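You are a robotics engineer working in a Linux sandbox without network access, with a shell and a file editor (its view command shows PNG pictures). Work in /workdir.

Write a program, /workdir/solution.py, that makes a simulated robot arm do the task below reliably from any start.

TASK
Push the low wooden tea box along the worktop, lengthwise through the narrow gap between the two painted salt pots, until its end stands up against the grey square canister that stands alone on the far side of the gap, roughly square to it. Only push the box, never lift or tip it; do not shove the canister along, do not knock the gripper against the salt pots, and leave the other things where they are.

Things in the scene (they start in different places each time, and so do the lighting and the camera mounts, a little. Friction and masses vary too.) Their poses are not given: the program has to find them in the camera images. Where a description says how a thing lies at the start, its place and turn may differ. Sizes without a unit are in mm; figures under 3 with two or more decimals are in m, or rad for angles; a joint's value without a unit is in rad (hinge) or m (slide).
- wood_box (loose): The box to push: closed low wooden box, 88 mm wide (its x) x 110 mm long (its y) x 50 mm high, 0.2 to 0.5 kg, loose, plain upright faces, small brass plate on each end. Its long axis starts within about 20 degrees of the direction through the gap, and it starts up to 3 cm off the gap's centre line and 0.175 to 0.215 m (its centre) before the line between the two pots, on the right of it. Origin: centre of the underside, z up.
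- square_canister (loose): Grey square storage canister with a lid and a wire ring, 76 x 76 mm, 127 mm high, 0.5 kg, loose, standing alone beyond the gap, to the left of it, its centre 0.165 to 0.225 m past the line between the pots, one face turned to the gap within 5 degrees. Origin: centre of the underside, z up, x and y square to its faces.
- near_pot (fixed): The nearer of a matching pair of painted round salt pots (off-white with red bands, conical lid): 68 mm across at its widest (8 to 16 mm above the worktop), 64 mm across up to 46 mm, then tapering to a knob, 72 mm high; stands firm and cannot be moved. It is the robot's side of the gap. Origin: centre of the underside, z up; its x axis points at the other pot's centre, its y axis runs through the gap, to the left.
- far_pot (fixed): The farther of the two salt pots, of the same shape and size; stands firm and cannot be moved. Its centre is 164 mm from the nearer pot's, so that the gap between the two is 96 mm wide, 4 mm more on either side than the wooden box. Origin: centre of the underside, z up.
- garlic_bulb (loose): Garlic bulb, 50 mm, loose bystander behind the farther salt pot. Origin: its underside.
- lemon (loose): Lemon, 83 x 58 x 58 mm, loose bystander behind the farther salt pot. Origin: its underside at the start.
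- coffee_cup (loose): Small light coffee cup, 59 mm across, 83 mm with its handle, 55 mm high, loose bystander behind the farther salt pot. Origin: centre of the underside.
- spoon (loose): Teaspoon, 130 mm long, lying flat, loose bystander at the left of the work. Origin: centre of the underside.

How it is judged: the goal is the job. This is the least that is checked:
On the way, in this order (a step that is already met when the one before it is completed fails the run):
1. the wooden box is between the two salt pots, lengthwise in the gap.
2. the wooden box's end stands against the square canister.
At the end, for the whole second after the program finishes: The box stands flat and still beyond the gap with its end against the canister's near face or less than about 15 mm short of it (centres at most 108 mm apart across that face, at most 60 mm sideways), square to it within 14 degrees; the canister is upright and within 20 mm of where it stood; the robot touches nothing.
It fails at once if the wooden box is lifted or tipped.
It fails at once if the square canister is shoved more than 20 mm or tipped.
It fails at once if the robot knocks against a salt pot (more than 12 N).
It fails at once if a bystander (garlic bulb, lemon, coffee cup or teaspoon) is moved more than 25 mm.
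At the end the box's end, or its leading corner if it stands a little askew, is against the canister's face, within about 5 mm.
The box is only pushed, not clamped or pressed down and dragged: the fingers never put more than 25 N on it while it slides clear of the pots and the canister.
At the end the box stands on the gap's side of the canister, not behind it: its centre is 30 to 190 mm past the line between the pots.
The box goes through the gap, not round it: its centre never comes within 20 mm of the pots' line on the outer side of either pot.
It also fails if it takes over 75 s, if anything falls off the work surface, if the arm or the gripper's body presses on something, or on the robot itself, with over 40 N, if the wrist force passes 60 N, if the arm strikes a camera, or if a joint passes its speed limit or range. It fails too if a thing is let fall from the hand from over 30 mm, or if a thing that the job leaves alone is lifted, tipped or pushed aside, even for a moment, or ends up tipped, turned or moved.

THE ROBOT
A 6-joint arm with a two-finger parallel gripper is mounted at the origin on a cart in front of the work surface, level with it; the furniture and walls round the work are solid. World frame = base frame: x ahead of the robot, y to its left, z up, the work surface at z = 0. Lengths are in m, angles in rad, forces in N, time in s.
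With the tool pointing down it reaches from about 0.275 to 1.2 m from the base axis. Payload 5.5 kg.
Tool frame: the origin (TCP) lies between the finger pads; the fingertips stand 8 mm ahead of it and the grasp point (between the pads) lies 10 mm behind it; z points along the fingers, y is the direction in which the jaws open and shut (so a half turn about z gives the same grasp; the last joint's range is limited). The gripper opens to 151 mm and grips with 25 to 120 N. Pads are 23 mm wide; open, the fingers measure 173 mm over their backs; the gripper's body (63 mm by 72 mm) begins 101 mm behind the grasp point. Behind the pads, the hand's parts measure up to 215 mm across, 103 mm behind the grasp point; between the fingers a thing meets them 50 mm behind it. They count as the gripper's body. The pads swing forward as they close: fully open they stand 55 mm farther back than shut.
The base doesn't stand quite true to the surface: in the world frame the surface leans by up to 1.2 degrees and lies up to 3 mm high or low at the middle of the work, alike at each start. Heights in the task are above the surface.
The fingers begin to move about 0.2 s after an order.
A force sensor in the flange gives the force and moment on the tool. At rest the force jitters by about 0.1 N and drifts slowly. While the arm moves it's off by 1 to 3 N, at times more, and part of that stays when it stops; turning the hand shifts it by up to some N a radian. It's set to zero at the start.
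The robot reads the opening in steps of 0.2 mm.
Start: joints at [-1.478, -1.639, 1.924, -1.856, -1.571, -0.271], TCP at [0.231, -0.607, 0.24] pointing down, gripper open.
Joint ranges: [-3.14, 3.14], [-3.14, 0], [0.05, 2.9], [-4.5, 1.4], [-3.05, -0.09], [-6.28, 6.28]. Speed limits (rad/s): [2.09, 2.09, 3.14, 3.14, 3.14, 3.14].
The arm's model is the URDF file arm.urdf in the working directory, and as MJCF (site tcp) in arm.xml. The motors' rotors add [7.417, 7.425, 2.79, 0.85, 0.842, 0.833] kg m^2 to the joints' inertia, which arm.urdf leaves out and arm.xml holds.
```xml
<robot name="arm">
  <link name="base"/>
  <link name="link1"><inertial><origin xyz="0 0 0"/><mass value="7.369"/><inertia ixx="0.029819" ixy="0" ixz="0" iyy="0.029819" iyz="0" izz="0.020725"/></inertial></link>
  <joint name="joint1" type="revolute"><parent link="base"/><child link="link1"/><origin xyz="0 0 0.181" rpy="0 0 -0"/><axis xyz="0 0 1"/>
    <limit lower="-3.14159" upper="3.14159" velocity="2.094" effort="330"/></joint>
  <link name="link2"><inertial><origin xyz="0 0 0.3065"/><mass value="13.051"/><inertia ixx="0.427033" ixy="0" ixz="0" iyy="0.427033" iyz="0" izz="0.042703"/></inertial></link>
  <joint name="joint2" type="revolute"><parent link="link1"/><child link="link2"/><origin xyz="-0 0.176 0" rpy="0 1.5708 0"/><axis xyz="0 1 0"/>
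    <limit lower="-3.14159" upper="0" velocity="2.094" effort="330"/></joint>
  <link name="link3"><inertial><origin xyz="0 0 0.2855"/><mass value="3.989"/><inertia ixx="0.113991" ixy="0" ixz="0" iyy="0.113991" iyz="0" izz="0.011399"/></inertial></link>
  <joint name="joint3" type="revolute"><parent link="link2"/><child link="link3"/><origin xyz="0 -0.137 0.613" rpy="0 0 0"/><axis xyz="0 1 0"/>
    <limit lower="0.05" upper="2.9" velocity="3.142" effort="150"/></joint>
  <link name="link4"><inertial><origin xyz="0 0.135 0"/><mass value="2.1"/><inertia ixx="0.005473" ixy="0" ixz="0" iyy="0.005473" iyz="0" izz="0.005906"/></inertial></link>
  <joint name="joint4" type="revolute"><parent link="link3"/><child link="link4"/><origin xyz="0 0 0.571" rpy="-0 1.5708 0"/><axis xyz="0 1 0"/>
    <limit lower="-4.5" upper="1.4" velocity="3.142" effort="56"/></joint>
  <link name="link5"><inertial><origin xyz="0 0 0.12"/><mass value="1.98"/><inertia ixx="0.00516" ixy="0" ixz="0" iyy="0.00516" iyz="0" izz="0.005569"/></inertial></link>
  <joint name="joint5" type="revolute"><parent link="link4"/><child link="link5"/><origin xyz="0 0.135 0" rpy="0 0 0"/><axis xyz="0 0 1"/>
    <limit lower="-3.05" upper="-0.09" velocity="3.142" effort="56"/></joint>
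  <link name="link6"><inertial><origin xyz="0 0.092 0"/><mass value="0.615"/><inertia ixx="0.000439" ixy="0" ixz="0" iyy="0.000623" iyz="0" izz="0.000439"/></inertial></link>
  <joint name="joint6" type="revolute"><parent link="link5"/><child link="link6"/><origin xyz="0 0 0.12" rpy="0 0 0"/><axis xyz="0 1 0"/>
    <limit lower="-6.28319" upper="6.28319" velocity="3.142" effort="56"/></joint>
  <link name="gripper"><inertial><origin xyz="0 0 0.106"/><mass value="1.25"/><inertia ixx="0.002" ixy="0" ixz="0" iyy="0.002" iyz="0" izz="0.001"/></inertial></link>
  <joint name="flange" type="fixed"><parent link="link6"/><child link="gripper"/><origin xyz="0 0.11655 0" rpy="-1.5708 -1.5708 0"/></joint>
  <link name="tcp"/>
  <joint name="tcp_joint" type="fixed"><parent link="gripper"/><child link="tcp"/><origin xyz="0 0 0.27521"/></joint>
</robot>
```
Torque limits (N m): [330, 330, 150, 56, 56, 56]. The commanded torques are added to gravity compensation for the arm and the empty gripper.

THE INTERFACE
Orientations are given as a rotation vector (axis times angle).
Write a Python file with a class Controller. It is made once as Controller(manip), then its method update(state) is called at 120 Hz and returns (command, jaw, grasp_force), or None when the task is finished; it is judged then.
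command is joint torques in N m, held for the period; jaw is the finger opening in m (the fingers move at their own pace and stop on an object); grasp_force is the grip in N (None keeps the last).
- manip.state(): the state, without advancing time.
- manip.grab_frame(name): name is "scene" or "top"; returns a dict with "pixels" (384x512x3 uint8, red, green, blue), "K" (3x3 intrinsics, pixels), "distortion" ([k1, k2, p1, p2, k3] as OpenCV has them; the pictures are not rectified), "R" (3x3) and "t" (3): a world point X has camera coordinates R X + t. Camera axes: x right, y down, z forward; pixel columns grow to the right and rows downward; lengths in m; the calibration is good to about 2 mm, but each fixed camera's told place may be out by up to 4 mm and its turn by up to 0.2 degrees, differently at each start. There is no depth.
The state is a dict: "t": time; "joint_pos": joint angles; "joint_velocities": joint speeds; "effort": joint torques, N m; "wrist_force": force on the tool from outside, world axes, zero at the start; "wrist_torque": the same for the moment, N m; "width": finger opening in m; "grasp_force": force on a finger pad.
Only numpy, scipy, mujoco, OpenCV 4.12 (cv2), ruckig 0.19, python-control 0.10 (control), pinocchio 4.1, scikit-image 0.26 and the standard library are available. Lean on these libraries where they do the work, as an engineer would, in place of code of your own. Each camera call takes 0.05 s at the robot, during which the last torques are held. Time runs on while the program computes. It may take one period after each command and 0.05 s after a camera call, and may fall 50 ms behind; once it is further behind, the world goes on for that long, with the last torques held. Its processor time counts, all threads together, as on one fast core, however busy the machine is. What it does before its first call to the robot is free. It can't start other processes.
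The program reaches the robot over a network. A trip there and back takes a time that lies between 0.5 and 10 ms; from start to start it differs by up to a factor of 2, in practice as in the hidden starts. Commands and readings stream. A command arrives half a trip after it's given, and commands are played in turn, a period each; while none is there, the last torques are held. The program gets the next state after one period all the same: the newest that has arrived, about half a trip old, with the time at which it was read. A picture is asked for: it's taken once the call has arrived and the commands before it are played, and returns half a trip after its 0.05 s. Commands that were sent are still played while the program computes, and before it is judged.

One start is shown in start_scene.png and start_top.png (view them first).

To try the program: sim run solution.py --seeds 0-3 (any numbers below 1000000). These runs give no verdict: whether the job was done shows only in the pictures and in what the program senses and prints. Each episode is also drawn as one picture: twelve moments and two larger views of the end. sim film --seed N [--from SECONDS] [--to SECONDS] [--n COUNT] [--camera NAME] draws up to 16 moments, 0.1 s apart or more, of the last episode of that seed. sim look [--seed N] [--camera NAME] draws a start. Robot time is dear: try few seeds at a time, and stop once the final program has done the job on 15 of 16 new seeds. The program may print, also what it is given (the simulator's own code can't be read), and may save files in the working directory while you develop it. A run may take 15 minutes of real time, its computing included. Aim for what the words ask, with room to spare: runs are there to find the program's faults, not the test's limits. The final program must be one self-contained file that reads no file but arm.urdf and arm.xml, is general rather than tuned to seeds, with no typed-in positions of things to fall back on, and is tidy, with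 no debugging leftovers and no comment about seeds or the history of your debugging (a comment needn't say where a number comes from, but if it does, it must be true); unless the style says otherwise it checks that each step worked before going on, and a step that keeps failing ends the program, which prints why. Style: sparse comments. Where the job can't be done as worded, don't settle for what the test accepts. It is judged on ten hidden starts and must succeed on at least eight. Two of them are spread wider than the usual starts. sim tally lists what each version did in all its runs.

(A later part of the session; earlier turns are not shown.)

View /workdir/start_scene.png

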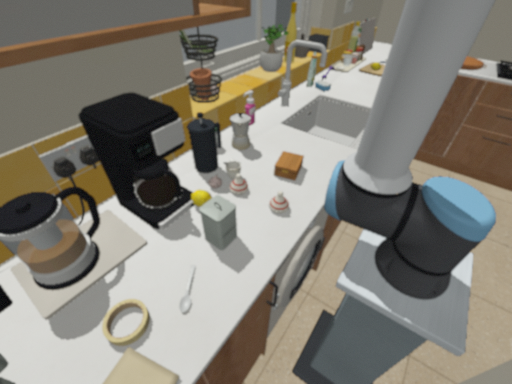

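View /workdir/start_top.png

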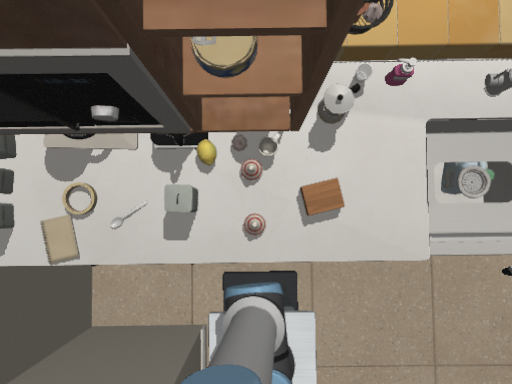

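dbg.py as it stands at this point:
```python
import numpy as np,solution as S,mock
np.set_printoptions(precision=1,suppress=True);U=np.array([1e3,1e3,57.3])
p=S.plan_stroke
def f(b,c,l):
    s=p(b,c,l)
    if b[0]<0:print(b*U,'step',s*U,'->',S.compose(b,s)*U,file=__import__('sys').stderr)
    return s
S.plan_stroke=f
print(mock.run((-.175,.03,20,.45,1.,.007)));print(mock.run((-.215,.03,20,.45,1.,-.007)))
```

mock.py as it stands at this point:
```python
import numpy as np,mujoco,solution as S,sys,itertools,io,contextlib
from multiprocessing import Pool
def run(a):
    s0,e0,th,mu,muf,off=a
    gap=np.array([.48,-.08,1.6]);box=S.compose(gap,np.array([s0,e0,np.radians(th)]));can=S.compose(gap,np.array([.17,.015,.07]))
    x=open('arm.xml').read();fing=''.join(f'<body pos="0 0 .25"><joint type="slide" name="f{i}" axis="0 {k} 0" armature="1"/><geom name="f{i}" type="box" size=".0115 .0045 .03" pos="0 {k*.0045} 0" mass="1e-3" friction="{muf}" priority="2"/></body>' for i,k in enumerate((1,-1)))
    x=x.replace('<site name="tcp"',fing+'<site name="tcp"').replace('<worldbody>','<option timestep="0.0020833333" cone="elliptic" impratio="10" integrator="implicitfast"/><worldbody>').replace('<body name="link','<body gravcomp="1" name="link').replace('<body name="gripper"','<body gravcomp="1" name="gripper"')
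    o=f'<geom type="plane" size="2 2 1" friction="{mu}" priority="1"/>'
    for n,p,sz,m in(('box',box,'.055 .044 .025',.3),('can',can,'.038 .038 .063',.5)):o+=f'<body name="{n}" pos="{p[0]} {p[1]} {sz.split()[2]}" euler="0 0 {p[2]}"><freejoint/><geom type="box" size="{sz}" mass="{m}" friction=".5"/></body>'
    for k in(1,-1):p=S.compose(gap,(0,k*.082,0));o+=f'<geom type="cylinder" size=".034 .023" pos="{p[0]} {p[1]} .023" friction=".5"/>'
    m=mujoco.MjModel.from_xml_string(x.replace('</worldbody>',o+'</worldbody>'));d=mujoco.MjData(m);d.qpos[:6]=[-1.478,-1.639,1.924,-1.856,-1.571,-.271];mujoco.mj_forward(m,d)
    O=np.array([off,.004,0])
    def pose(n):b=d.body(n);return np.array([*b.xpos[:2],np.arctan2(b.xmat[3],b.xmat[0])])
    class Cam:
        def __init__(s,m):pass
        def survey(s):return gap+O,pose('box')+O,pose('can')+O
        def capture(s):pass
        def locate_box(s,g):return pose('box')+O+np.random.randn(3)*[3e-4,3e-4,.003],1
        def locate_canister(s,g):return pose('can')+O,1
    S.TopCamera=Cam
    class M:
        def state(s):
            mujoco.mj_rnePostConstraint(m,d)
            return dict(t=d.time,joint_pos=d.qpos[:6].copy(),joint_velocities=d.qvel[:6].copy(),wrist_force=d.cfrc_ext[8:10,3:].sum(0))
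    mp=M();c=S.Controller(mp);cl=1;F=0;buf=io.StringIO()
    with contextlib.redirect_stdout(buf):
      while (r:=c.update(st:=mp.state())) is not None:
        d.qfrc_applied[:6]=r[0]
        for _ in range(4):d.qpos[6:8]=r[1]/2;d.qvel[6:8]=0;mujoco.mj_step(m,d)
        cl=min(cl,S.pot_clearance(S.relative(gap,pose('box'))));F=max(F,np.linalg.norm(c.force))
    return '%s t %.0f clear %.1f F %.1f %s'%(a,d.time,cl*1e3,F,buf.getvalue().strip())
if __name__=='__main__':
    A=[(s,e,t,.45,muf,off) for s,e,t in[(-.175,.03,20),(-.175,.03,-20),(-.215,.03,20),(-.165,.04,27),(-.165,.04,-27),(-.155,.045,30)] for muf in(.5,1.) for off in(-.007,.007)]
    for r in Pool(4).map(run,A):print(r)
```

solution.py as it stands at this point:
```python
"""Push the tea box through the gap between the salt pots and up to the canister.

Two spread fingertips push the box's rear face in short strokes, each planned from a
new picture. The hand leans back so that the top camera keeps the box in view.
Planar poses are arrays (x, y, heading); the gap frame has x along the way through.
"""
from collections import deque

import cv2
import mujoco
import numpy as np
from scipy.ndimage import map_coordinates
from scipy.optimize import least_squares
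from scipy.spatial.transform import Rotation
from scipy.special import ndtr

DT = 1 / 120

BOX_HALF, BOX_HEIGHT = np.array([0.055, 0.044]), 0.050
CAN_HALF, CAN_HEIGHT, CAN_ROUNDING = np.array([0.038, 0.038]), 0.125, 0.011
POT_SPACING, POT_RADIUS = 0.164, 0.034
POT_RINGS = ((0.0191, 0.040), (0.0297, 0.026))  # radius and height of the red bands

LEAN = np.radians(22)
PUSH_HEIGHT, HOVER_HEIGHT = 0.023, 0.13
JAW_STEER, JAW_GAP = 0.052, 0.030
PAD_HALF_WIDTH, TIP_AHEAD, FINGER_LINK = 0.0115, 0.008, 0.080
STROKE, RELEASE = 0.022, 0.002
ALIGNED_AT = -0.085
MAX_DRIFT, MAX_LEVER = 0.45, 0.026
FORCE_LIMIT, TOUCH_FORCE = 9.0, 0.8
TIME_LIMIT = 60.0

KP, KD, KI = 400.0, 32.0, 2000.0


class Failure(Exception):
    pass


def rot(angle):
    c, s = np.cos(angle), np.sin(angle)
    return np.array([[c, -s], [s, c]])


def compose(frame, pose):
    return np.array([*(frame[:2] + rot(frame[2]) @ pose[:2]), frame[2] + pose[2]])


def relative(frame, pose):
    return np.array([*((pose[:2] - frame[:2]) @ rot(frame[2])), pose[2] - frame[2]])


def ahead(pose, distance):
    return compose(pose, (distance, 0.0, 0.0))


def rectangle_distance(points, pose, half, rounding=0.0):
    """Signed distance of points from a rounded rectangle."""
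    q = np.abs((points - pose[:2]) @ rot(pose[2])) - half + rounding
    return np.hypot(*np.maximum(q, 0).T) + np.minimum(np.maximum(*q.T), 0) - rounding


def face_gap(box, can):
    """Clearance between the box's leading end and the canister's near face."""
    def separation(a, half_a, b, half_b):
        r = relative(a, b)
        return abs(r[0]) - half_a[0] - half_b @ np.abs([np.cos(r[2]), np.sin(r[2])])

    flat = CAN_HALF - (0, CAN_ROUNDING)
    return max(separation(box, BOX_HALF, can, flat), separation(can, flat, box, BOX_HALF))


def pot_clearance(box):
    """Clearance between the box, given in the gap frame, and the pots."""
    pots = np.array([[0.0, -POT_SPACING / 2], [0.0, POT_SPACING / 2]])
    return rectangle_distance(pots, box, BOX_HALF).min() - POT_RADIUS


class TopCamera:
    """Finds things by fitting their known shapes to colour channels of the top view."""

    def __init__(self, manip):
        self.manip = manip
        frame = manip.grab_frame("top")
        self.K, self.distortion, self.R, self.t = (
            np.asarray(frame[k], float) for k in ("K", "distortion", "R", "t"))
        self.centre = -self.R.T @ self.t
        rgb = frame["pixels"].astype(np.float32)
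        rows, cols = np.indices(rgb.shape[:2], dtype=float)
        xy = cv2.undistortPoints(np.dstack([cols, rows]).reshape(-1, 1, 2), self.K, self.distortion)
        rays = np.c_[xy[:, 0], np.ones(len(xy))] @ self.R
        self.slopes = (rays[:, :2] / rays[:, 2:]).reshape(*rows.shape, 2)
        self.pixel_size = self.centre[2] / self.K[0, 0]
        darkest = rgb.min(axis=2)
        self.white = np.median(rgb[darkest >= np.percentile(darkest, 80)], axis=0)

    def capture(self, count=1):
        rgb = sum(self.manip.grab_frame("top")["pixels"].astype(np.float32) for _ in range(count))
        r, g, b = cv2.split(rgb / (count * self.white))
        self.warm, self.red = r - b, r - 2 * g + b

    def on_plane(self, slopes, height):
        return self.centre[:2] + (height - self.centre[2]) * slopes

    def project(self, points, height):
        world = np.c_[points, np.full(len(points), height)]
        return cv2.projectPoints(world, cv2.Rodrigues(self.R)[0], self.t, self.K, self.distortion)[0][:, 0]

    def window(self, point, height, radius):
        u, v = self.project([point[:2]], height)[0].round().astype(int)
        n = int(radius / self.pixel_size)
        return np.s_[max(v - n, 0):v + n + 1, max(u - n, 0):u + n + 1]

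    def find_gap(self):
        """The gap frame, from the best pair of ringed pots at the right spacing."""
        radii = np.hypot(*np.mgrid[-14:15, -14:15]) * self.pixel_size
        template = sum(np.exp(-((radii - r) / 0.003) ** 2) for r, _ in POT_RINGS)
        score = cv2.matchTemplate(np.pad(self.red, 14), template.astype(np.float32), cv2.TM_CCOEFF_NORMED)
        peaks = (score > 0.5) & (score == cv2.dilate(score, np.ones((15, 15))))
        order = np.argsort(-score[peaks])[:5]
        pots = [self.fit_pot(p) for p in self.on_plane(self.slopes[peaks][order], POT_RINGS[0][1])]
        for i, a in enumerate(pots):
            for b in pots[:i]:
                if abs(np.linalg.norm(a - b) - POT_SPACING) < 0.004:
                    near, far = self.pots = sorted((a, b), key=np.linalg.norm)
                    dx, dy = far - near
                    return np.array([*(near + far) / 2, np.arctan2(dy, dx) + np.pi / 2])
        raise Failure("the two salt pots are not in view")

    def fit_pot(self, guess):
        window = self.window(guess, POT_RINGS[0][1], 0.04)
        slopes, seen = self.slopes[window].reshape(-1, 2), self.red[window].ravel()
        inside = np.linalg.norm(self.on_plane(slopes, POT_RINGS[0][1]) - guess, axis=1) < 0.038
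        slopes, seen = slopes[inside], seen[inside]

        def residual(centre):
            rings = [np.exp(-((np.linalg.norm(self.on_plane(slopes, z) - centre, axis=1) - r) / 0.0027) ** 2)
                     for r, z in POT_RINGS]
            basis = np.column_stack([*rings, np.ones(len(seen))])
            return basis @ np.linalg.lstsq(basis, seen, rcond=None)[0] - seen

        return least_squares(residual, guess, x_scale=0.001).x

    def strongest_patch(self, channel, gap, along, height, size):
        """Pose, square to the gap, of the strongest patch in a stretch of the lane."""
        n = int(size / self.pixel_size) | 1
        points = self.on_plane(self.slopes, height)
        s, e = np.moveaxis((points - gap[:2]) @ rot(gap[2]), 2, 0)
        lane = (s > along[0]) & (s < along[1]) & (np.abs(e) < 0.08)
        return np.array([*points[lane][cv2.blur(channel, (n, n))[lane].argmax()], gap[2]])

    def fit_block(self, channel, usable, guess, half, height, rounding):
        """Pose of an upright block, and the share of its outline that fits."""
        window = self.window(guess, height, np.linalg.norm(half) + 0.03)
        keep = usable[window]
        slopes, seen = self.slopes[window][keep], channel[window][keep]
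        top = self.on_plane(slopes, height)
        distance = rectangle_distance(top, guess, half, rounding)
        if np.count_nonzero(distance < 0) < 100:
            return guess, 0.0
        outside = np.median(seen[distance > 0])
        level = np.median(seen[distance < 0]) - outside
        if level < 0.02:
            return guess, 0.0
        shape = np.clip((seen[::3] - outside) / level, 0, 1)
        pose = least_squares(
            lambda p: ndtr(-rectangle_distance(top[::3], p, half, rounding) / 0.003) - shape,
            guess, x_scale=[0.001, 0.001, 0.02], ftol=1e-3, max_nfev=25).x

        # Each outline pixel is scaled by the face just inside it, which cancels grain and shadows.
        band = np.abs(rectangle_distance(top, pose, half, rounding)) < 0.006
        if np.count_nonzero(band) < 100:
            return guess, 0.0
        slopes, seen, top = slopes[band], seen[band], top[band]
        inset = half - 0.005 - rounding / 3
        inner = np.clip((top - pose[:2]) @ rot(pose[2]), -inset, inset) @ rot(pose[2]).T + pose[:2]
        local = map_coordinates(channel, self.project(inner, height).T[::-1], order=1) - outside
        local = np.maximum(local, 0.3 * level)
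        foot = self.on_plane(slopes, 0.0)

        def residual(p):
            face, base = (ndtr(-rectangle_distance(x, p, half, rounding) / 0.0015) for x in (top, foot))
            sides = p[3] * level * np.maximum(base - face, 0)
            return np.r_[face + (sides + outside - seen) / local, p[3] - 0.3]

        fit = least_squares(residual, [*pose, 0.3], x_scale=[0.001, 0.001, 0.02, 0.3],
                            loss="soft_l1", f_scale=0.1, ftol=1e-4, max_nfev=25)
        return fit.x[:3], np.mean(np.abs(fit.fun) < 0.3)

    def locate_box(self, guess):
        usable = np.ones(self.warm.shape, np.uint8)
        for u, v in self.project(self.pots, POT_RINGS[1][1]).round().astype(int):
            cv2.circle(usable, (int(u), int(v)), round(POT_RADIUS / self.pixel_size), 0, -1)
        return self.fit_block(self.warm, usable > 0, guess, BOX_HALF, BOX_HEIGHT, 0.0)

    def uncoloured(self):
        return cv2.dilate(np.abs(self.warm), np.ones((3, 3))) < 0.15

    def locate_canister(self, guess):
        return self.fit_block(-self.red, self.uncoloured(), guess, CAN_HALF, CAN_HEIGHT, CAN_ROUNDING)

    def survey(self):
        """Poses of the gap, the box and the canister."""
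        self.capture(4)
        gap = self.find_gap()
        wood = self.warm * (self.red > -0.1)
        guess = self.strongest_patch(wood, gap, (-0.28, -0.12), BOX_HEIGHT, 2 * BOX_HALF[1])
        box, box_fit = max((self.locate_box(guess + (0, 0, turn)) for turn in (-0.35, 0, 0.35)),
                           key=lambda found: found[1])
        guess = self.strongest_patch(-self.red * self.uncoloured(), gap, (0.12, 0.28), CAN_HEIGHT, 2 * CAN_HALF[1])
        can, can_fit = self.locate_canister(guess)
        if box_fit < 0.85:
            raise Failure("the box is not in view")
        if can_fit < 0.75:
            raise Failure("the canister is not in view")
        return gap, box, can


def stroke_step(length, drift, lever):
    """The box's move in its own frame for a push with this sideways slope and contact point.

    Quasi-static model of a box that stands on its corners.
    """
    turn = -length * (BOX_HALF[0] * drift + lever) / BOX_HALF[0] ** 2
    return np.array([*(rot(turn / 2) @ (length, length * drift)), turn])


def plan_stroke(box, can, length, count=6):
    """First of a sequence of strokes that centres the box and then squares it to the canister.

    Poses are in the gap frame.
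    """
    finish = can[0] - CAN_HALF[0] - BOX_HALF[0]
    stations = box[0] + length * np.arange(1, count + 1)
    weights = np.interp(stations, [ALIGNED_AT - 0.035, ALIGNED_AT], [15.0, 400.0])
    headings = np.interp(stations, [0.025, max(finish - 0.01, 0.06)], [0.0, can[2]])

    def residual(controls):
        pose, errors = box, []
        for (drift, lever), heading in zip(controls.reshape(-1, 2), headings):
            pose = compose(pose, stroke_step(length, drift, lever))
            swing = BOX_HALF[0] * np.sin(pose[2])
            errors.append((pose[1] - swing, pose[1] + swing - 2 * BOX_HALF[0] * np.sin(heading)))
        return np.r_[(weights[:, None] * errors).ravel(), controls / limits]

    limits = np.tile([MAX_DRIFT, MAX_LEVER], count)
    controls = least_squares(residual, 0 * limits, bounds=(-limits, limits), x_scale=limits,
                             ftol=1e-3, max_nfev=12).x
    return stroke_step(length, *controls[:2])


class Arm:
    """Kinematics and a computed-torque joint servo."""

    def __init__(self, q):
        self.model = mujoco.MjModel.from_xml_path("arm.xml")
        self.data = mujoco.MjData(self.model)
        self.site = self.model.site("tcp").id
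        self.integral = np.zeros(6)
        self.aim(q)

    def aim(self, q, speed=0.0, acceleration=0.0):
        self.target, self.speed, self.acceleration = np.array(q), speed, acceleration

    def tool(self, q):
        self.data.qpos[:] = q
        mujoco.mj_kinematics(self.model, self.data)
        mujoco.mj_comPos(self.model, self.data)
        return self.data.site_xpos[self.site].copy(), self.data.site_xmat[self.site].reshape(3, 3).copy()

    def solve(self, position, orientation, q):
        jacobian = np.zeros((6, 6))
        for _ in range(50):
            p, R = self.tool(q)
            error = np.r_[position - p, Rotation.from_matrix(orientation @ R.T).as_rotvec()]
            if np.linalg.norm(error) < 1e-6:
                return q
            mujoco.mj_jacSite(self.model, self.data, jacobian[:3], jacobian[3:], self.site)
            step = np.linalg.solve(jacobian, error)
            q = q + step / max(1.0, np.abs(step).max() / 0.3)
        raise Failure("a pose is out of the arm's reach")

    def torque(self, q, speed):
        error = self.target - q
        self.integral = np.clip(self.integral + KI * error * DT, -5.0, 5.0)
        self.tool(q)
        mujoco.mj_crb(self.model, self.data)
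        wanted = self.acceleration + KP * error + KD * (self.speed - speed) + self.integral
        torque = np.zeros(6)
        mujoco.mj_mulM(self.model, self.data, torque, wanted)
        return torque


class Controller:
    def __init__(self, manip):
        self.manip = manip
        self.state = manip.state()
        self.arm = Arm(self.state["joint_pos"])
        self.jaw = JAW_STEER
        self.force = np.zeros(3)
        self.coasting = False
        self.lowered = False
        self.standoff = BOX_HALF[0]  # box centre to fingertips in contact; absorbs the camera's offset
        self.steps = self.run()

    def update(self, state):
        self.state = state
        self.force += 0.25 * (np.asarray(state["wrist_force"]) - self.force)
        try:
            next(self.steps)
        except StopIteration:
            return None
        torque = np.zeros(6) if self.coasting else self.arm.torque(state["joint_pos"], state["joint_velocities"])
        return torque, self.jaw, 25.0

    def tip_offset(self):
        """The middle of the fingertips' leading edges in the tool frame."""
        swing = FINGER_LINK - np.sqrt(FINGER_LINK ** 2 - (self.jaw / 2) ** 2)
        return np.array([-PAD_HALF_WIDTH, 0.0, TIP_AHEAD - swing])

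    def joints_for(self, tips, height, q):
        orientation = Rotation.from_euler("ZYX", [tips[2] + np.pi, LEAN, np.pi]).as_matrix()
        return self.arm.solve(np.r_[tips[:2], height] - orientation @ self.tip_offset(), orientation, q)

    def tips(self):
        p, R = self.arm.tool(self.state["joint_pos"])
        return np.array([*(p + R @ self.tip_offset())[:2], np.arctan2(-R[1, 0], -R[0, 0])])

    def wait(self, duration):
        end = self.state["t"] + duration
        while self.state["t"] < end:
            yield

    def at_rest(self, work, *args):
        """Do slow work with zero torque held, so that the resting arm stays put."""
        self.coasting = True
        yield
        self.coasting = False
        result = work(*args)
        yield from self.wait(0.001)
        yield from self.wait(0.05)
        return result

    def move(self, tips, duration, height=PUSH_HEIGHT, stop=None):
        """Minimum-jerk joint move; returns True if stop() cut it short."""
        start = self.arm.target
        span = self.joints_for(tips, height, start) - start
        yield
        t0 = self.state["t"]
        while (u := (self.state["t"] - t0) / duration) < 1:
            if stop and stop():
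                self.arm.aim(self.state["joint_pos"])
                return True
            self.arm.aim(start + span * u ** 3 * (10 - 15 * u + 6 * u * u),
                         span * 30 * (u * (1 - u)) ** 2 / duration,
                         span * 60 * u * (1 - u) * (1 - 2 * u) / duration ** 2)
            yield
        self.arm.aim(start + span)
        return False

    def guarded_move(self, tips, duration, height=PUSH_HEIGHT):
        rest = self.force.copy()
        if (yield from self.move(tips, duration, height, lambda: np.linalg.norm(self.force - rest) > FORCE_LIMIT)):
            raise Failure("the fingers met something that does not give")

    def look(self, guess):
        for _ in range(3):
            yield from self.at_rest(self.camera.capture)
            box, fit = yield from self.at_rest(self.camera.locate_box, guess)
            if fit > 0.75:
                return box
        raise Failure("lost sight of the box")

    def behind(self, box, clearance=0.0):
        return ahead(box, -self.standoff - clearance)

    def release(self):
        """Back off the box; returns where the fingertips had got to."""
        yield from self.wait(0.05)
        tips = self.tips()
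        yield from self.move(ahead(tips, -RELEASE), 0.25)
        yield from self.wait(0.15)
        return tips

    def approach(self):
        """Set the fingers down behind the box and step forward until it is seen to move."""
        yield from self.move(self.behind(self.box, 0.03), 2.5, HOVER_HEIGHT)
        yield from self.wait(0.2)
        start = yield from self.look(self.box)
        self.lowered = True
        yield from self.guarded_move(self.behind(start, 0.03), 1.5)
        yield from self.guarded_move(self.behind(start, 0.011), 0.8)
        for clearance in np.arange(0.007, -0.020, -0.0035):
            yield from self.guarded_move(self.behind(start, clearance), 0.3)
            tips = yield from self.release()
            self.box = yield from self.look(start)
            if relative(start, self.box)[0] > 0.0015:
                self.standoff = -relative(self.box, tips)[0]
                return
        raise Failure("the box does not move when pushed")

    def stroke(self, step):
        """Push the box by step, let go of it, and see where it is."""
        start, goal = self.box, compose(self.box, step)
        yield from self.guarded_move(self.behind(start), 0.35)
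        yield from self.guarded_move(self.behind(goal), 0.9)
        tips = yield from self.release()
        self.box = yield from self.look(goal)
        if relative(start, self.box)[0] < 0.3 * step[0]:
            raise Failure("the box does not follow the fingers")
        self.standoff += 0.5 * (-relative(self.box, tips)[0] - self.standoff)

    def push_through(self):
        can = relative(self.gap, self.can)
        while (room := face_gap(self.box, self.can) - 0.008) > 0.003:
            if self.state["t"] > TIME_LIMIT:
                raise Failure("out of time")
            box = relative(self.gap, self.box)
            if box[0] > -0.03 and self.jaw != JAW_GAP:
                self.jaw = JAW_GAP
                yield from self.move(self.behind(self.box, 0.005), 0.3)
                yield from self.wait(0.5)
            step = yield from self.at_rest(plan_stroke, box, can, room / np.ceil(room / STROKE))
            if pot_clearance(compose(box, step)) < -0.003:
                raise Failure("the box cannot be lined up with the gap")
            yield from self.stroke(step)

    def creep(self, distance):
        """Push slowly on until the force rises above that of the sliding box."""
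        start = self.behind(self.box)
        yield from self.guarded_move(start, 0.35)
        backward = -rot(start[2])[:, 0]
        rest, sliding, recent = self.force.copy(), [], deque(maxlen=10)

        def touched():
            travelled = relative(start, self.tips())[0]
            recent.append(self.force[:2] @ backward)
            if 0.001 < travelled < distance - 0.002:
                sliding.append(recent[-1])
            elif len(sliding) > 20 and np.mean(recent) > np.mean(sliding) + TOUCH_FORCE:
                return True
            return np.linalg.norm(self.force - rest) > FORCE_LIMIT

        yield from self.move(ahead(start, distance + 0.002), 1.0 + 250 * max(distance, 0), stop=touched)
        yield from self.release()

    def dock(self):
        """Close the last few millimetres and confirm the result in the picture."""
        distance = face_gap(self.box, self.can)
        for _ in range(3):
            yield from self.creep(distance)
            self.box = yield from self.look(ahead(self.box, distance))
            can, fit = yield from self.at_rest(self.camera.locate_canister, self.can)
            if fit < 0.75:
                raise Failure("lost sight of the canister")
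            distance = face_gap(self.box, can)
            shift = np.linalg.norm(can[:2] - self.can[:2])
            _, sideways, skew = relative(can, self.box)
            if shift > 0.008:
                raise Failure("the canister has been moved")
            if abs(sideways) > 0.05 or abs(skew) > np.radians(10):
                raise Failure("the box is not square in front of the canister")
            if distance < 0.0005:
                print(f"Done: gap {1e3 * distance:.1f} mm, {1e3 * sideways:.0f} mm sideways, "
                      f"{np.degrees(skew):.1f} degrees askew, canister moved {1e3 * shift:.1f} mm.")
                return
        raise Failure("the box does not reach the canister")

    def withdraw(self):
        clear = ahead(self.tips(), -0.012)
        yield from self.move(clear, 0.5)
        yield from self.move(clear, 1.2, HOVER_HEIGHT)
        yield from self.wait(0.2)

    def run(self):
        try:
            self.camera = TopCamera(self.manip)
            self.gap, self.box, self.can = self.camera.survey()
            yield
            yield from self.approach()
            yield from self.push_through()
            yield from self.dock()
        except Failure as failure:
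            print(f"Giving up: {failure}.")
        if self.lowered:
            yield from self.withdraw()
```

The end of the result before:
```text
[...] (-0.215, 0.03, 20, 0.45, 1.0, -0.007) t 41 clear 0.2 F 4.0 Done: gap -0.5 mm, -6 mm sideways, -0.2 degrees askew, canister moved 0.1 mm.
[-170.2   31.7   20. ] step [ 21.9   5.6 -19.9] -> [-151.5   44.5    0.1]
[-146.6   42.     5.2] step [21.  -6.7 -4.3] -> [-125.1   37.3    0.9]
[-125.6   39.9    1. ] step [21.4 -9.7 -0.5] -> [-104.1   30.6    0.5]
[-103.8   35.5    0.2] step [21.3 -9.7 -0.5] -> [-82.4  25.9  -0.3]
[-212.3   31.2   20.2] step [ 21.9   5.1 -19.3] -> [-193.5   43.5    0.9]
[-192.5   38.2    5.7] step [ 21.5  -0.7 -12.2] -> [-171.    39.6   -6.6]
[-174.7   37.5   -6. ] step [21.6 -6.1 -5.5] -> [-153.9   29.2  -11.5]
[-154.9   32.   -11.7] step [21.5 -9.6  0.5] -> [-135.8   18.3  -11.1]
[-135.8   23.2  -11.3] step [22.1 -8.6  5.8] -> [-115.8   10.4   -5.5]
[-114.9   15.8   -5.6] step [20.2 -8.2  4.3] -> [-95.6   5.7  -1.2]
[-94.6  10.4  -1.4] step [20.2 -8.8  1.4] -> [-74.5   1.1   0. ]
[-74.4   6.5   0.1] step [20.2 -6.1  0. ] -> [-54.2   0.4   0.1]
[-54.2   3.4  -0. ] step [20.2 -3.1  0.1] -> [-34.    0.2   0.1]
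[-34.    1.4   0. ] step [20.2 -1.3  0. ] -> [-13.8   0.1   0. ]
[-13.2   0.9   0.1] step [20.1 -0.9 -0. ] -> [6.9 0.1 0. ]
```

```bash
cd /workdir; sed -i 's/armature="1"/armature="1000"/' mock.py; OMP_NUM_THREADS=1 python3 dbg.py;OMP_NUM_THREADS=1 python3 mock.py
```

```text
(-0.175, 0.03, 20, 0.45, 1.0, 0.007) t 18 clear -0.4 F 9.3 Giving up: the fingers met something that does not give.
(-0.215, 0.03, 20, 0.45, 1.0, -0.007) t 41 clear 2.3 F 4.4 Done: gap 0.0 mm, -6 mm sideways, -0.5 degrees askew, canister moved 0.1 mm.
(-0.175, 0.03, 20, 0.45, 0.5, -0.007) t 17 clear 6.2 F 2.2 Giving up: the box cannot be lined up with the gap.
(-0.175, 0.03, 20, 0.45, 0.5, 0.007) t 17 clear 14.8 F 2.1 Giving up: the box cannot be lined up with the gap.
(-0.175, 0.03, 20, 0.45, 1.0, -0.007) t 17 clear 7.0 F 3.5 Giving up: the box cannot be lined up with the gap.
(-0.175, 0.03, 20, 0.45, 1.0, 0.007) t 17 clear 14.6 F 3.6 Giving up: the box cannot be lined up with the gap.
(-0.175, 0.03, -20, 0.45, 0.5, -0.007) t 38 clear 1.6 F 2.8 Done: gap 0.4 mm, -5 mm sideways, -0.1 degrees askew, canister moved 0.0 mm.
(-0.175, 0.03, -20, 0.45, 0.5, 0.007) t 39 clear 2.5 F 2.8 Done: gap 0.2 mm, -6 mm sideways, -0.2 degrees askew, canister moved 0.1 mm.
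(-0.175, 0.03, -20, 0.45, 1.0, -0.007) t 38 clear 2.9 F 3.9 Done: gap 0.4 mm, -5 mm sideways, -0.1 degrees askew, canister moved 0.0 mm.
(-0.175, 0.03, -20, 0.45, 1.0, 0.007) t 39 clear 3.4 F 4.2 Done: gap 0.2 mm, -5 mm sideways, -0.2 degrees askew, canister moved 0.1 mm.
(-0.215, 0.03, 20, 0.45, 0.5, -0.007) t 41 clear -0.0 F 4.0 Done: gap -0.4 mm, -5 mm sideways, -0.1 degrees askew, canister moved 0.1 mm.
(-0.215, 0.03, 20, 0.45, 0.5, 0.007) t 43 clear -0.2 F 8.5 Done: gap 0.1 mm, -5 mm sideways, -0.0 degrees askew, canister moved 0.1 mm.
(-0.215, 0.03, 20, 0.45, 1.0, -0.007) t 41 clear 2.1 F 4.5 Done: gap -0.4 mm, -4 mm sideways, -0.1 degrees askew, canister moved 0.1 mm.
(-0.215, 0.03, 20, 0.45, 1.0, 0.007) t 43 clear 0.0 F 4.0 Done: gap 0.1 mm, -5 mm sideways, -0.0 degrees askew, canister moved 0.1 mm.
(-0.165, 0.04, 27, 0.45, 0.5, -0.007) t 15 clear 14.5 F 2.0 Giving up: the box cannot be lined up with the gap.
(-0.165, 0.04, 27, 0.45, 0.5, 0.007) t 17 clear 6.6 F 2.2 Giving up: the box cannot be lined up with the gap.
(-0.165, 0.04, 27, 0.45, 1.0, -0.007) t 15 clear 14.3 F 3.7 Giving up: the box cannot be lined up with the gap.
(-0.165, 0.04, 27, 0.45, 1.0, 0.007) t 17 clear 6.7 F 3.6 Giving up: the box cannot be lined up with the gap.
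(-0.165, 0.04, -27, 0.45, 0.5, -0.007) t 37 clear 0.0 F 2.7 Done: gap 0.2 mm, -5 mm sideways, -0.2 degrees askew, canister moved 0.1 mm.
(-0.165, 0.04, -27, 0.45, 0.5, 0.007) t 39 clear 0.0 F 2.8 Done: gap 0.3 mm, -5 mm sideways, 0.1 degrees askew, canister moved 0.0 mm.
(-0.165, 0.04, -27, 0.45, 1.0, -0.007) t 37 clear 1.3 F 4.1 Done: gap 0.2 mm, -5 mm sideways, -0.3 degrees askew, canister moved 0.1 mm.
(-0.165, 0.04, -27, 0.45, 1.0, 0.007) t 39 clear 3.0 F 3.9 Done: gap 0.3 mm, -4 mm sideways, 0.1 degrees askew, canister moved 0.0 mm.
(-0.155, 0.045, 30, 0.45, 0.5, -0.007) t 15 clear 8.4 F 2.3 Giving up: the box cannot be lined up with the gap.
(-0.155, 0.045, 30, 0.45, 0.5, 0.007) t 15 clear 18.1 F 2.0 Giving up: the box cannot be lined up with the gap.
(-0.155, 0.045, 30, 0.45, 1.0, -0.007) t 15 clear 8.3 F 3.5 Giving up: the box cannot be lined up with the gap.
(-0.155, 0.045, 30, 0.45, 1.0, 0.007) t 15 clear 17.8 F 3.7 Giving up: the box cannot be lined up with the gap.
[-170.7   31.9   20.5] step [ 22.    5.6 -19.9] -> [-152.1   44.8    0.6]
[-147.    41.4    5.2] step [21.  -6.7 -4.3] -> [-125.5   36.6    0.9]
[-125.3   38.5    0.9] step [21.3 -9.7 -0.5] -> [-103.8   29.1    0.4]
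[-103.7   32.     0.3] step [21.3 -9.7 -0.5] -> [-82.3  22.4  -0.2]
[-212.3   31.    20.3] step [ 21.9   5.2 -19.4] -> [-193.6   43.6    0.9]
[-192.4   39.8    5.1] step [ 21.6  -0.4 -12.6] -> [-170.9   41.3   -7.5]
[-173.9   39.4   -6.9] step [21.5 -7.1 -4. ] -> [-153.5   29.8  -10.9]
[-155.6   32.5  -11.3] step [21.6 -9.7  0.1] -> [-136.3   18.8  -11.1]
[-137.    22.6  -10.8] step [22.3 -8.8  5.5] -> [-116.7    9.8   -5.3]
[-115.8   15.    -5.5] step [20.3 -8.2  4.5] -> [-96.4   4.9  -1. ]
[-95.4   9.3  -0.8] step [20.3 -8.5  0.9] -> [-75.2   0.5   0.1]
[-74.8   3.5  -0.2] step [20.3 -3.3  0.3] -> [-54.6   0.2   0.1]
[-53.9   1.6   0.2] step [20.2 -1.5 -0.1] -> [-33.7   0.1   0. ]
[-33.3   0.2   0.3] step [20.1 -0.3 -0.3] -> [-13.1   0.    0. ]
[-13.    0.6  -0.1] step [20.  -0.5  0.1] -> [7.1 0.1 0. ]
```

```bash
cd /workdir; python3 - <<'E'
s=open('solution.py').read()
def rep(a,b):
    global s
    assert s.count(a)==1,a
    s=s.replace(a,b)
rep("JAW_STEER, JAW_GAP = 0.052, 0.030","JAW_NUDGE, JAW_STEER, JAW_GAP = 0.004, 0.052, 0.030")
rep("PAD_HALF_WIDTH, TIP_AHEAD, FINGER_LINK = 0.0115, 0.008, 0.080","PAD_HALF_WIDTH, FINGER_THICKNESS, TIP_AHEAD, FINGER_LINK = 0.0115, 0.011, 0.008, 0.080")
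rep("ALIGNED_AT = -0.085\n","ALIGNED_AT = -0.080  # where in the gap frame the box's centre is when its nose must be on the line\n")
rep("0.023, 0.13","0.023, 0.10")
rep("""    weights = np.interp(stations, [ALIGNED_AT - 0.035, ALIGNED_AT], [15.0, 400.0])
""","""    rear_weights = np.interp(stations, [ALIGNED_AT - 0.02, ALIGNED_AT + 0.03], [20.0, 400.0])
    nose_weights = np.interp(stations, [ALIGNED_AT - 0.06, ALIGNED_AT - 0.01], [60.0, 400.0])
    weights = np.c_[rear_weights, nose_weights]
""")
rep("(weights[:, None] * errors)","(weights * errors)")
rep('''class TopCamera:''','''def nose_offset(box):
    return box[1] + BOX_HALF[0] * np.sin(box[2])


def needs_nudge(box, slope):
    """Whether the nose is too far off the line to be steered in from behind."""
    return box[0] < -0.10 and abs(nose_offset(box)) > max(0.012, slope * (ALIGNED_AT - box[0]))


class TopCamera:''')
rep("""        for _ in range(3):
            yield from self.at_rest(self.camera.capture)
            box, fit = yield from self.at_rest(self.camera.locate_box, guess)
""","""        for turn in (0.0, -0.25, 0.25):
            yield from self.at_rest(self.camera.capture)
            box, fit = yield from self.at_rest(self.camera.locate_box, guess + (0, 0, turn))
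""")
a=s.index("    def approach(self):");b=s.index("        yield from self.guarded_move(self.behind(start, 0.011)")
s=s[:a]+'''    def hover(self, tips):
        distance = np.linalg.norm(tips[:2] - self.tips()[:2])
        yield from self.move(tips, 0.9 + 4 * distance, HOVER_HEIGHT)
        yield from self.wait(0.1)

    def lower(self, tips):
        self.retreat = (0.0, 0.0, 0.0)
        yield from self.guarded_move(tips, 1.2)

    def lift(self):
        """Step away from the box before rising, so as not to drag it upward."""
        if self.retreat is not None:
            clear = compose(self.tips(), self.retreat)
            yield from self.move(clear, 0.5)
            yield from self.move(clear, 0.9, HOVER_HEIGHT)
            self.retreat = None

    def nudge(self):
        """Push the box's long side toward the centre line with the back of a finger."""
        self.jaw = JAW_NUDGE
        box = relative(self.gap, self.box)
        side = np.sign(nose_offset(box))
        contact = np.array([np.clip(0.018 + 0.05 * side * box[2], 0.0, 0.04),
                            side * (BOX_HALF[1] + FINGER_THICKNESS + JAW_NUDGE / 2), 0.0])
        away = np.array([0.0, side * 0.015, 0.0])
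        goal = ahead(self.gap, box[0])
        yield from self.hover(compose(self.box, contact + away))
        yield from self.await_jaw()
        yield from self.lower(compose(self.box, contact + away))
        self.retreat = away / 2
        yield from self.guarded_move(compose(goal, contact), 2.0)
        yield from self.lift()
        self.jaw = JAW_STEER
        yield from self.hover(self.behind(goal, 0.03))
        self.box = yield from self.look(goal)

    def approach(self):
        """Set the fingers down behind the box and step forward until it is seen to move."""
        for _ in range(2):
            if needs_nudge(relative(self.gap, self.box), 0.22):
                yield from self.nudge()
        yield from self.hover(self.behind(self.box, 0.03))
        yield from self.await_jaw()
        start = yield from self.look(self.box)
        yield from self.lower(self.behind(start, 0.03))
        self.retreat = (-0.012, 0.0, 0.0)
'''+s[b:]
rep('''    def at_rest(self''','''    def await_jaw(self):
        deadline = self.state["t"] + 3.0
        while abs(self.state["width"] - self.jaw) > 0.002:
            if self.state["t"] > deadline:
                raise Failure("the fingers do not reach their opening")
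            yield

    def at_rest(self''')
rep("""                self.jaw = JAW_GAP
                yield from self.move(self.behind(self.box, 0.005), 0.3)
                yield from self.wait(0.5)
""","""                yield from self.move(self.behind(self.box, 0.005), 0.3)
                self.jaw = JAW_GAP
                yield from self.await_jaw()
""")
rep("""            if box[0] > -0.03 and""","""            if needs_nudge(box, 0.4):
                yield from self.lift()
                yield from self.approach()
                continue
            if box[0] > -0.03 and""")
rep("        self.lowered = False\n","        self.retreat = None  # the way clear of the box while the fingers are down\n")
a=s.index("    def withdraw");b=s.index("    def run")
s=s[:a]+s[b:]
rep("""        if self.lowered:
            yield from self.withdraw()
""","""        yield from self.lift()
        yield from self.wait(0.3)
""")
open('solution.py','w').write(s)
m=open('mock.py').read()
m=m.replace("return dict(t=","return dict(width=2*d.qpos[6],t=").replace("(-.155,.045,30)] for muf in(.5,1.)","(-.155,.045,30),(-.175,-.005,-20),(-.175,-.04,12),(-.175,.02,0),(-.215,-.03,1)] for muf in(.3,1.)")
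open('mock.py','w').write(m)
E
OMP_NUM_THREADS=1 python3 mock.py
```

```text
(-0.175, 0.03, 20, 0.45, 0.3, -0.007) t 44 clear 3.1 F 2.7 Done: gap -0.1 mm, -5 mm sideways, 0.1 degrees askew, canister moved 0.1 mm.
(-0.175, 0.03, 20, 0.45, 0.3, 0.007) t 44 clear 2.6 F 2.6 Done: gap 0.1 mm, -5 mm sideways, 0.1 degrees askew, canister moved 0.0 mm.
(-0.175, 0.03, 20, 0.45, 1.0, -0.007) t 44 clear 3.2 F 4.0 Done: gap -0.1 mm, -4 mm sideways, -0.4 degrees askew, canister moved 0.1 mm.
(-0.175, 0.03, 20, 0.45, 1.0, 0.007) t 44 clear 2.8 F 4.8 Done: gap -0.1 mm, -5 mm sideways, 0.1 degrees askew, canister moved 0.1 mm.
(-0.175, 0.03, -20, 0.45, 0.3, -0.007) t 38 clear 1.1 F 2.7 Done: gap 0.2 mm, -5 mm sideways, 0.1 degrees askew, canister moved 0.0 mm.
(-0.175, 0.03, -20, 0.45, 0.3, 0.007) t 38 clear 1.0 F 2.7 Done: gap -0.2 mm, -5 mm sideways, 0.0 degrees askew, canister moved 0.0 mm.
(-0.175, 0.03, -20, 0.45, 1.0, -0.007) t 38 clear 3.3 F 4.4 Done: gap -0.1 mm, -5 mm sideways, 0.0 degrees askew, canister moved 0.1 mm.
(-0.175, 0.03, -20, 0.45, 1.0, 0.007) t 38 clear 3.2 F 4.1 Done: gap -0.3 mm, -5 mm sideways, 0.2 degrees askew, canister moved 0.1 mm.
(-0.215, 0.03, 20, 0.45, 0.3, -0.007) t 47 clear 3.1 F 2.6 Done: gap -0.1 mm, -5 mm sideways, -0.2 degrees askew, canister moved 0.1 mm.
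(-0.215, 0.03, 20, 0.45, 0.3, 0.007) t 48 clear 2.7 F 2.6 Done: gap -0.6 mm, -6 mm sideways, -0.7 degrees askew, canister moved 0.1 mm.
(-0.215, 0.03, 20, 0.45, 1.0, -0.007) t 50 clear 3.2 F 4.1 Done: gap -0.0 mm, -6 mm sideways, -0.4 degrees askew, canister moved 1.2 mm.
(-0.215, 0.03, 20, 0.45, 1.0, 0.007) t 48 clear 3.3 F 4.3 Done: gap -0.0 mm, -4 mm sideways, -0.1 degrees askew, canister moved 0.0 mm.
(-0.165, 0.04, 27, 0.45, 0.3, -0.007) t 44 clear 2.4 F 2.6 Done: gap -0.3 mm, -6 mm sideways, -0.2 degrees askew, canister moved 0.1 mm.
(-0.165, 0.04, 27, 0.45, 0.3, 0.007) t 44 clear 2.7 F 2.6 Done: gap -0.1 mm, -5 mm sideways, -0.1 degrees askew, canister moved 0.0 mm.
(-0.165, 0.04, 27, 0.45, 1.0, -0.007) t 42 clear 3.2 F 4.3 Done: gap 0.1 mm, -4 mm sideways, -0.1 degrees askew, canister moved 0.0 mm.
(-0.165, 0.04, 27, 0.45, 1.0, 0.007) t 43 clear 2.8 F 4.1 Done: gap -0.4 mm, -5 mm sideways, 0.1 degrees askew, canister moved 0.1 mm.
(-0.165, 0.04, -27, 0.45, 0.3, -0.007) t 38 clear -0.0 F 2.6 Done: gap -0.1 mm, -5 mm sideways, -0.2 degrees askew, canister moved 0.1 mm.
(-0.165, 0.04, -27, 0.45, 0.3, 0.007) t 38 clear -0.0 F 3.3 Done: gap 0.1 mm, -5 mm sideways, -0.0 degrees askew, canister moved 0.0 mm.
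(-0.165, 0.04, -27, 0.45, 1.0, -0.007) t 36 clear 0.5 F 3.8 Done: gap -0.3 mm, -5 mm sideways, -0.1 degrees askew, canister moved 0.1 mm.
(-0.165, 0.04, -27, 0.45, 1.0, 0.007) t 38 clear 3.1 F 4.2 Done: gap 0.2 mm, -4 mm sideways, 0.1 degrees askew, canister moved 0.0 mm.
(-0.155, 0.045, 30, 0.45, 0.3, -0.007) t 41 clear 2.5 F 2.7 Done: gap -0.2 mm, -6 mm sideways, 0.0 degrees askew, canister moved 0.0 mm.
(-0.155, 0.045, 30, 0.45, 0.3, 0.007) t 43 clear 2.3 F 2.6 Done: gap -0.3 mm, -5 mm sideways, -0.3 degrees askew, canister moved 0.1 mm.
(-0.155, 0.045, 30, 0.45, 1.0, -0.007) t 42 clear 3.2 F 4.2 Done: gap 0.1 mm, -4 mm sideways, -0.1 degrees askew, canister moved 0.1 mm.
(-0.155, 0.045, 30, 0.45, 1.0, 0.007) t 43 clear 2.9 F 4.4 Done: gap 0.2 mm, -6 mm sideways, 0.2 degrees askew, canister moved 0.1 mm.
(-0.175, -0.005, -20, 0.45, 0.3, -0.007) t 45 clear 2.7 F 2.6 Done: gap -0.4 mm, -5 mm sideways, 0.1 degrees askew, canister moved 0.1 mm.
(-0.175, -0.005, -20, 0.45, 0.3, 0.007) t 44 clear 2.7 F 2.6 Done: gap -0.1 mm, -6 mm sideways, -0.1 degrees askew, canister moved 0.0 mm.
(-0.175, -0.005, -20, 0.45, 1.0, -0.007) t 45 clear 3.2 F 4.4 Done: gap 0.1 mm, -5 mm sideways, 0.2 degrees askew, canister moved 0.1 mm.
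(-0.175, -0.005, -20, 0.45, 1.0, 0.007) t 46 clear 3.0 F 4.1 Done: gap -0.6 mm, -4 mm sideways, 0.4 degrees askew, canister moved 0.1 mm.
(-0.175, -0.04, 12, 0.45, 0.3, -0.007) t 47 clear 2.8 F 2.6 Done: gap -0.0 mm, -6 mm sideways, -0.5 degrees askew, canister moved 0.1 mm.
(-0.175, -0.04, 12, 0.45, 0.3, 0.007) t 47 clear 2.6 F 2.6 Done: gap -0.1 mm, -6 mm sideways, -0.2 degrees askew, canister moved 0.0 mm.
(-0.175, -0.04, 12, 0.45, 1.0, -0.007) t 45 clear 3.0 F 4.6 Done: gap 0.2 mm, -6 mm sideways, -0.0 degrees askew, canister moved 0.1 mm.
(-0.175, -0.04, 12, 0.45, 1.0, 0.007) t 45 clear 3.2 F 4.6 Done: gap -0.1 mm, -5 mm sideways, -0.1 degrees askew, canister moved 0.1 mm.
(-0.175, 0.02, 0, 0.45, 0.3, -0.007) t 37 clear 0.8 F 2.6 Done: gap -0.1 mm, -5 mm sideways, 0.1 degrees askew, canister moved 0.1 mm.
(-0.175, 0.02, 0, 0.45, 0.3, 0.007) t 37 clear 1.2 F 2.6 Done: gap -0.1 mm, -4 mm sideways, 0.1 degrees askew, canister moved 0.0 mm.
(-0.175, 0.02, 0, 0.45, 1.0, -0.007) t 37 clear 3.0 F 4.1 Done: gap -0.5 mm, -5 mm sideways, 0.1 degrees askew, canister moved 0.1 mm.
(-0.175, 0.02, 0, 0.45, 1.0, 0.007) t 37 clear 3.1 F 3.9 Done: gap 0.4 mm, -4 mm sideways, -0.2 degrees askew, canister moved 0.1 mm.
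(-0.215, -0.03, 1, 0.45, 0.3, -0.007) t 41 clear 1.5 F 2.6 Done: gap -0.6 mm, -6 mm sideways, -0.3 degrees askew, canister moved 0.0 mm.
(-0.215, -0.03, 1, 0.45, 0.3, 0.007) t 41 clear 1.1 F 2.6 Done: gap -0.2 mm, -6 mm sideways, 0.2 degrees askew, canister moved 0.0 mm.
(-0.215, -0.03, 1, 0.45, 1.0, -0.007) t 41 clear 2.2 F 4.2 Done: gap -0.0 mm, -4 mm sideways, -0.1 degrees askew, canister moved 0.1 mm.
(-0.215, -0.03, 1, 0.45, 1.0, 0.007) t 41 clear 3.1 F 4.3 Done: gap 0.1 mm, -6 mm sideways, -0.1 degrees askew, canister moved 0.1 mm.
```

```bash
cd /workdir; cat solution.py tail.py > dev.py; sim run dev.py --seeds 4-7
```

```text
seed 4: ran (46.7 s)
  peaks (forces smoothed over 0.04 s; joint_speed as a share of its limit): {'wrist_N': 3.09, 'joint_speed': 0.21}
  printed:
    2.9 [-192.   -22.    -0.9] err [0. 0. 0.] so 55.0 gap 310.0
    5.9 [-192.4  -22.    -0.9] err [-0.4 -0.   0.1] so 55.0 gap 310.4
    6.9 [-192.4  -22.1   -0.9] err [-0.5 -0.   0.1] so 55.0 gap 310.4
    7.8 [-190.2  -22.2   -1.1] err [ 1.8 -0.2 -0.1] so 55.0 gap 308.2
    9.8 [-168.   -20.2    7.7] err [ 0.8 -0.7 -0.3] so 57.2 gap 282.4
    11.8 [-146.9  -15.     9.5] err [ 0.5 -0.5 -0.1] so 57.5 gap 259.0
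    13.8 [-126.6   -9.3    8.2] err [ 0.  -0.3 -0.1] so 57.8 gap 239.4
    15.8 [-106.4   -4.3    4.3] err [-0.3 -0.  -0.2] so 57.8 gap 222.1
    17.8 [-85.8  -0.7   0.2] err [-0.7 -0.2 -0.2] so 57.7 gap 203.7
    19.8 [-64.4  -0.3  -0.2] err [-0.3 -0.2 -0.2] so 57.4 gap 182.5
    21.8 [-42.9  -0.4  -0.3] err [-0.4 -0.4 -0.3] so 57.2 gap 161.1
    23.8 [-21.4  -0.4  -0.1] err [-0.4 -0.4 -0.1] so 57.0 gap 139.5
    26.4 [ 0.3 -0.2 -0.4] err [-0.2 -0.2 -0.4] so 56.9 gap 117.9
    28.4 [22.1 -0.6 -0.3] err [-0.2 -0.6 -0.3] so 56.8 gap 96.1
    30.4 [38.9 -0.6 -0.4] err [-0.8 -0.4 -0.2] so 56.7 gap 79.3
    32.4 [56.2 -0.8 -0.8] err [-0.5 -0.2 -0.3] so 56.3 gap 62.1
    34.4 [74.  -1.1 -1. ] err [-0.3 -0.3 -0.2] so 56.0 gap 44.5
    36.3 [92.1 -1.3 -1.3] err [-0.1 -0.3 -0.2] so 55.9 gap 26.5
    38.3 [110.7  -1.5  -1.6] err [ 0.2 -0.2 -0.3] so 55.8 gap 7.7
    41.0 [116.6  -1.9  -1.7] err [-1.8 -0.2 -0.1] so 55.9 gap 1.7
    43.5 [119.8  -2.2  -1.8] err [ 1.5 -0.1 -0.1] so 55.9 gap -1.5
    Done: gap -0.8 mm, -6 mm sideways, -0.3 degrees askew, canister moved 0.7 mm.
    gap [494.6 -82.1  86. ] can [211.7   1.5  -1.4]
seed 5: ran (43.82 s)
  peaks (forces smoothed over 0.04 s; joint_speed as a share of its limit): {'wrist_N': 2.23, 'joint_speed': 0.22}
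  printed:
    2.7 [-174.4   27.6  -10.9] err [-0.6  0.5 -0.3] so 55.0 gap 297.1
    5.7 [-174.5   27.6  -10.8] err [-0.  -0.   0.1] so 55.0 gap 297.2
    6.7 [-174.5   27.5  -10.8] err [-0.1 -0.1  0.1] so 55.0 gap 297.3
    7.6 [-174.    27.2  -10.9] err [ 0.5 -0.3 -0. ] so 55.0 gap 296.6
    8.6 [-170.6   26.5  -11. ] err [ 4.  -0.3 -0.1] so 55.0 gap 293.1
    10.6 [-149.8   18.5  -12.9] err [ 0.1 -0.1 -0.2] so 55.7 gap 268.6
    12.6 [-129.2   10.5  -10.3] err [ 0.  -0.2 -0.2] so 55.7 gap 250.2
    14.6 [-109.5    4.5   -5.2] err [ 0.1 -0.3 -0.1] so 55.7 gap 235.2
    16.6 [-89.    0.2  -1.4] err [ 0.1 -0.5 -0.7] so 55.8 gap 217.1
    18.6 [-68.   -0.7  -0.6] err [ 0.  -0.7 -0.5] so 55.8 gap 196.6
    20.6 [-47.2  -0.6  -0.5] err [-0.2 -0.6 -0.5] so 55.8 gap 175.9
    22.6 [-26.3  -0.6  -0.3] err [-0.1 -0.5 -0.3] so 55.8 gap 155.1
    25.2 [-5.4 -0.3 -0.2] err [-0.  -0.3 -0.2] so 55.7 gap 134.2
    27.2 [15.6 -0.2 -0.2] err [-0.  -0.2 -0.2] so 55.7 gap 113.2
    29.2 [36.6  0.1  0. ] err [-0.1 -0.3 -0.3] so 55.7 gap 92.3
    31.2 [57.4  0.4  0.5] err [-0.3 -0.6 -0.5] so 55.6 gap 71.7
    33.1 [78.4  0.9  1.2] err [-0.2 -0.7 -0.5] so 55.5 gap 51.0
    35.1 [99.9  1.6  1.8] err [ 0.  -0.6 -0.6] so 55.4 gap 29.7
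    37.1 [121.4   2.2   2.6] err [-0.2 -0.6 -0.4] so 55.4 gap 8.5
    40.6 [130.9   2.2   2.1] err [ 0.9 -0.4 -0.4] so 55.3 gap -1.1
    Done: gap -1.0 mm, 6 mm sideways, -1.3 degrees askew, canister moved 0.2 mm.
    gap [ 479.  -107.6   90.7] can [223.3   1.4   3. ]
seed 6: ran (48.61 s)
  peaks (forces smoothed over 0.04 s; joint_speed as a share of its limit): {'wrist_N': 2.08, 'joint_speed': 0.19}
  printed:
    2.9 [-210.1  -10.5   14.1] err [ 0. -0. -0.] so 55.0 gap 334.5
    5.9 [-210.2  -10.6   14.1] err [-0.1 -0.  -0. ] so 55.0 gap 334.6
    6.8 [-210.3  -10.6   14. ] err [-0.2  0.  -0. ] so 55.0 gap 334.7
    7.8 [-210.3  -10.6   14. ] err [-0.2  0.  -0. ] so 55.0 gap 334.7
    8.8 [-209.3  -10.2   14.2] err [0.8 0.2 0.2] so 55.0 gap 333.6
    9.7 [-205.9   -9.4   14.1] err [4.4 0.1 0.1] so 55.0 gap 330.2
    11.7 [-185.1   -3.4    6.6] err [ 0.  -0.3  0.2] so 52.6 gap 314.3
    13.7 [-163.2   -0.6    2.7] err [ 0.2 -0.   0.2] so 52.7 gap 294.8
    15.7 [-142.7    0.4    0.8] err [0.  0.1 0.2] so 52.8 gap 273.2
    17.7 [-122.1    0.7   -0. ] err [0.1 0.1 0.3] so 52.8 gap 252.0
    19.7 [-101.6    0.7   -0.2] err [0.2 0.3 0.2] so 52.9 gap 231.4
    21.7 [-81.2   0.3   0.3] err [0.  0.2 0.3] so 53.1 gap 211.4
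    23.7 [-60.8   0.3   0.3] err [0.1 0.3 0.3] so 53.1 gap 190.9
    25.7 [-40.3   0.3   0.2] err [0.2 0.2 0.2] so 53.1 gap 170.4
    27.7 [-19.8   0.2   0.2] err [0.1 0.2 0.2] so 53.2 gap 150.0
    30.3 [0.6 0.2 0.3] err [0.2 0.2 0.3] so 53.3 gap 129.5
    32.3 [21.   0.4  0.2] err [0.1 0.3 0.1] so 53.4 gap 109.0
    34.3 [41.4  0.6  0.5] err [0.2 0.1 0. ] so 53.5 gap 88.9
    36.3 [61.7  1.1  1.1] err [0.1 0.1 0.1] so 53.5 gap 69.1
    38.3 [81.5  1.7  1.6] err [-0.6  0.2  0. ] so 53.6 gap 49.6
    40.2 [101.9   2.2   2.3] err [-0.3  0.2  0.2] so 53.3 gap 29.6
    42.2 [123.6   2.7   2.8] err [0.  0.2 0.2] so 53.1 gap 8.2
    45.4 [132.1   3.3   2.9] err [0.3 0.2 0.1] so 53.1 gap -0.4
    Done: gap -0.6 mm, -12 mm sideways, 0.6 degrees askew, canister moved 0.0 mm.
    gap [ 487.8 -139.4   93. ] can [224.1  19.3   2.6]
seed 7: ran (52.17 s)
  peaks (forces smoothed over 0.04 s; joint_speed as a share of its limit): {'wrist_N': 1.75, 'joint_speed': 0.22}
  printed:
    9.8 [-191.     2.7   -7.9] err [ 4.6  2.7 -7.9] so 55.0 gap 283.8
    11.1 [-190.8    2.6   -8.1] err [ 0.2  0.  -0.2] so 55.0 gap 283.5
    14.1 [-191.1    2.7   -8. ] err [-0.3  0.1  0.1] so 55.0 gap 283.8
    15.1 [-191.1    2.7   -8. ] err [-0.3  0.   0.1] so 55.0 gap 283.9
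    16.0 [-189.8    2.7   -7.9] err [1.  0.2 0.1] so 55.0 gap 282.5
    17.0 [-186.4    2.2   -8. ] err [4.5 0.2 0.1] so 55.0 gap 279.1
    19.0 [-165.8   -0.7   -2.4] err [-0.1  0.1  0.1] so 56.1 gap 262.3
    21.0 [-144.8   -1.3   -0. ] err [-0.2  0.1  0. ] so 56.0 gap 243.1
    23.0 [-123.6   -1.1    0.7] err [-0.2 -0.1 -0.1] so 55.9 gap 222.0
    25.0 [-102.3   -0.4    1. ] err [-0.1  0.1  0.4] so 55.9 gap 200.6
    27.0 [-80.9   0.5   0.2] err [-0.1  0.5  0.1] so 55.8 gap 179.4
    29.0 [-59.5   0.3  -0. ] err [ 0.   0.2 -0.1] so 55.8 gap 157.8
    31.0 [-38.6  -0.4  -0.3] err [-0.5 -0.4 -0.3] so 55.8 gap 136.7
    33.0 [-17.7  -0.2  -0.1] err [-0.6 -0.1 -0.1] so 55.5 gap 116.0
    35.6 [ 3.7 -0.2  0.4] err [-0.2 -0.2  0.4] so 55.3 gap 94.8
    37.6 [25.3  0.4  0.2] err [-0.2  0.3  0.2] so 55.2 gap 73.2
    39.6 [46.7  0.4  0.4] err [-0.3  0.2  0.2] so 55.1 gap 51.9
    41.6 [68.4  0.6  0.3] err [-0.2  0.3  0.1] so 54.9 gap 30.1
    43.5 [79.4  0.5  0.6] err [-0.1  0.2  0.3] so 54.8 gap 19.1
    45.5 [90.5  0.7  0.5] err [0.1 0.3 0.1] so 54.7 gap 8.0
    49.0 [100.    0.9   0.7] err [1.5 0.  0.2] so 54.7 gap -1.5
    Done: gap 0.1 mm, -8 mm sideways, 0.0 degrees askew, canister moved 1.5 mm.
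    gap [488.9  12.3  89.5] can [191.5   9.6   0.4]
seed 4 drawn, picture: /workdir/pics/film_13_4.png
seed 5 drawn, picture: /workdir/pics/film_13_5.png
seed 6 drawn, picture: /workdir/pics/film_13_6.png
seed 7 drawn, picture: /workdir/pics/film_13_7.png
4 run
```

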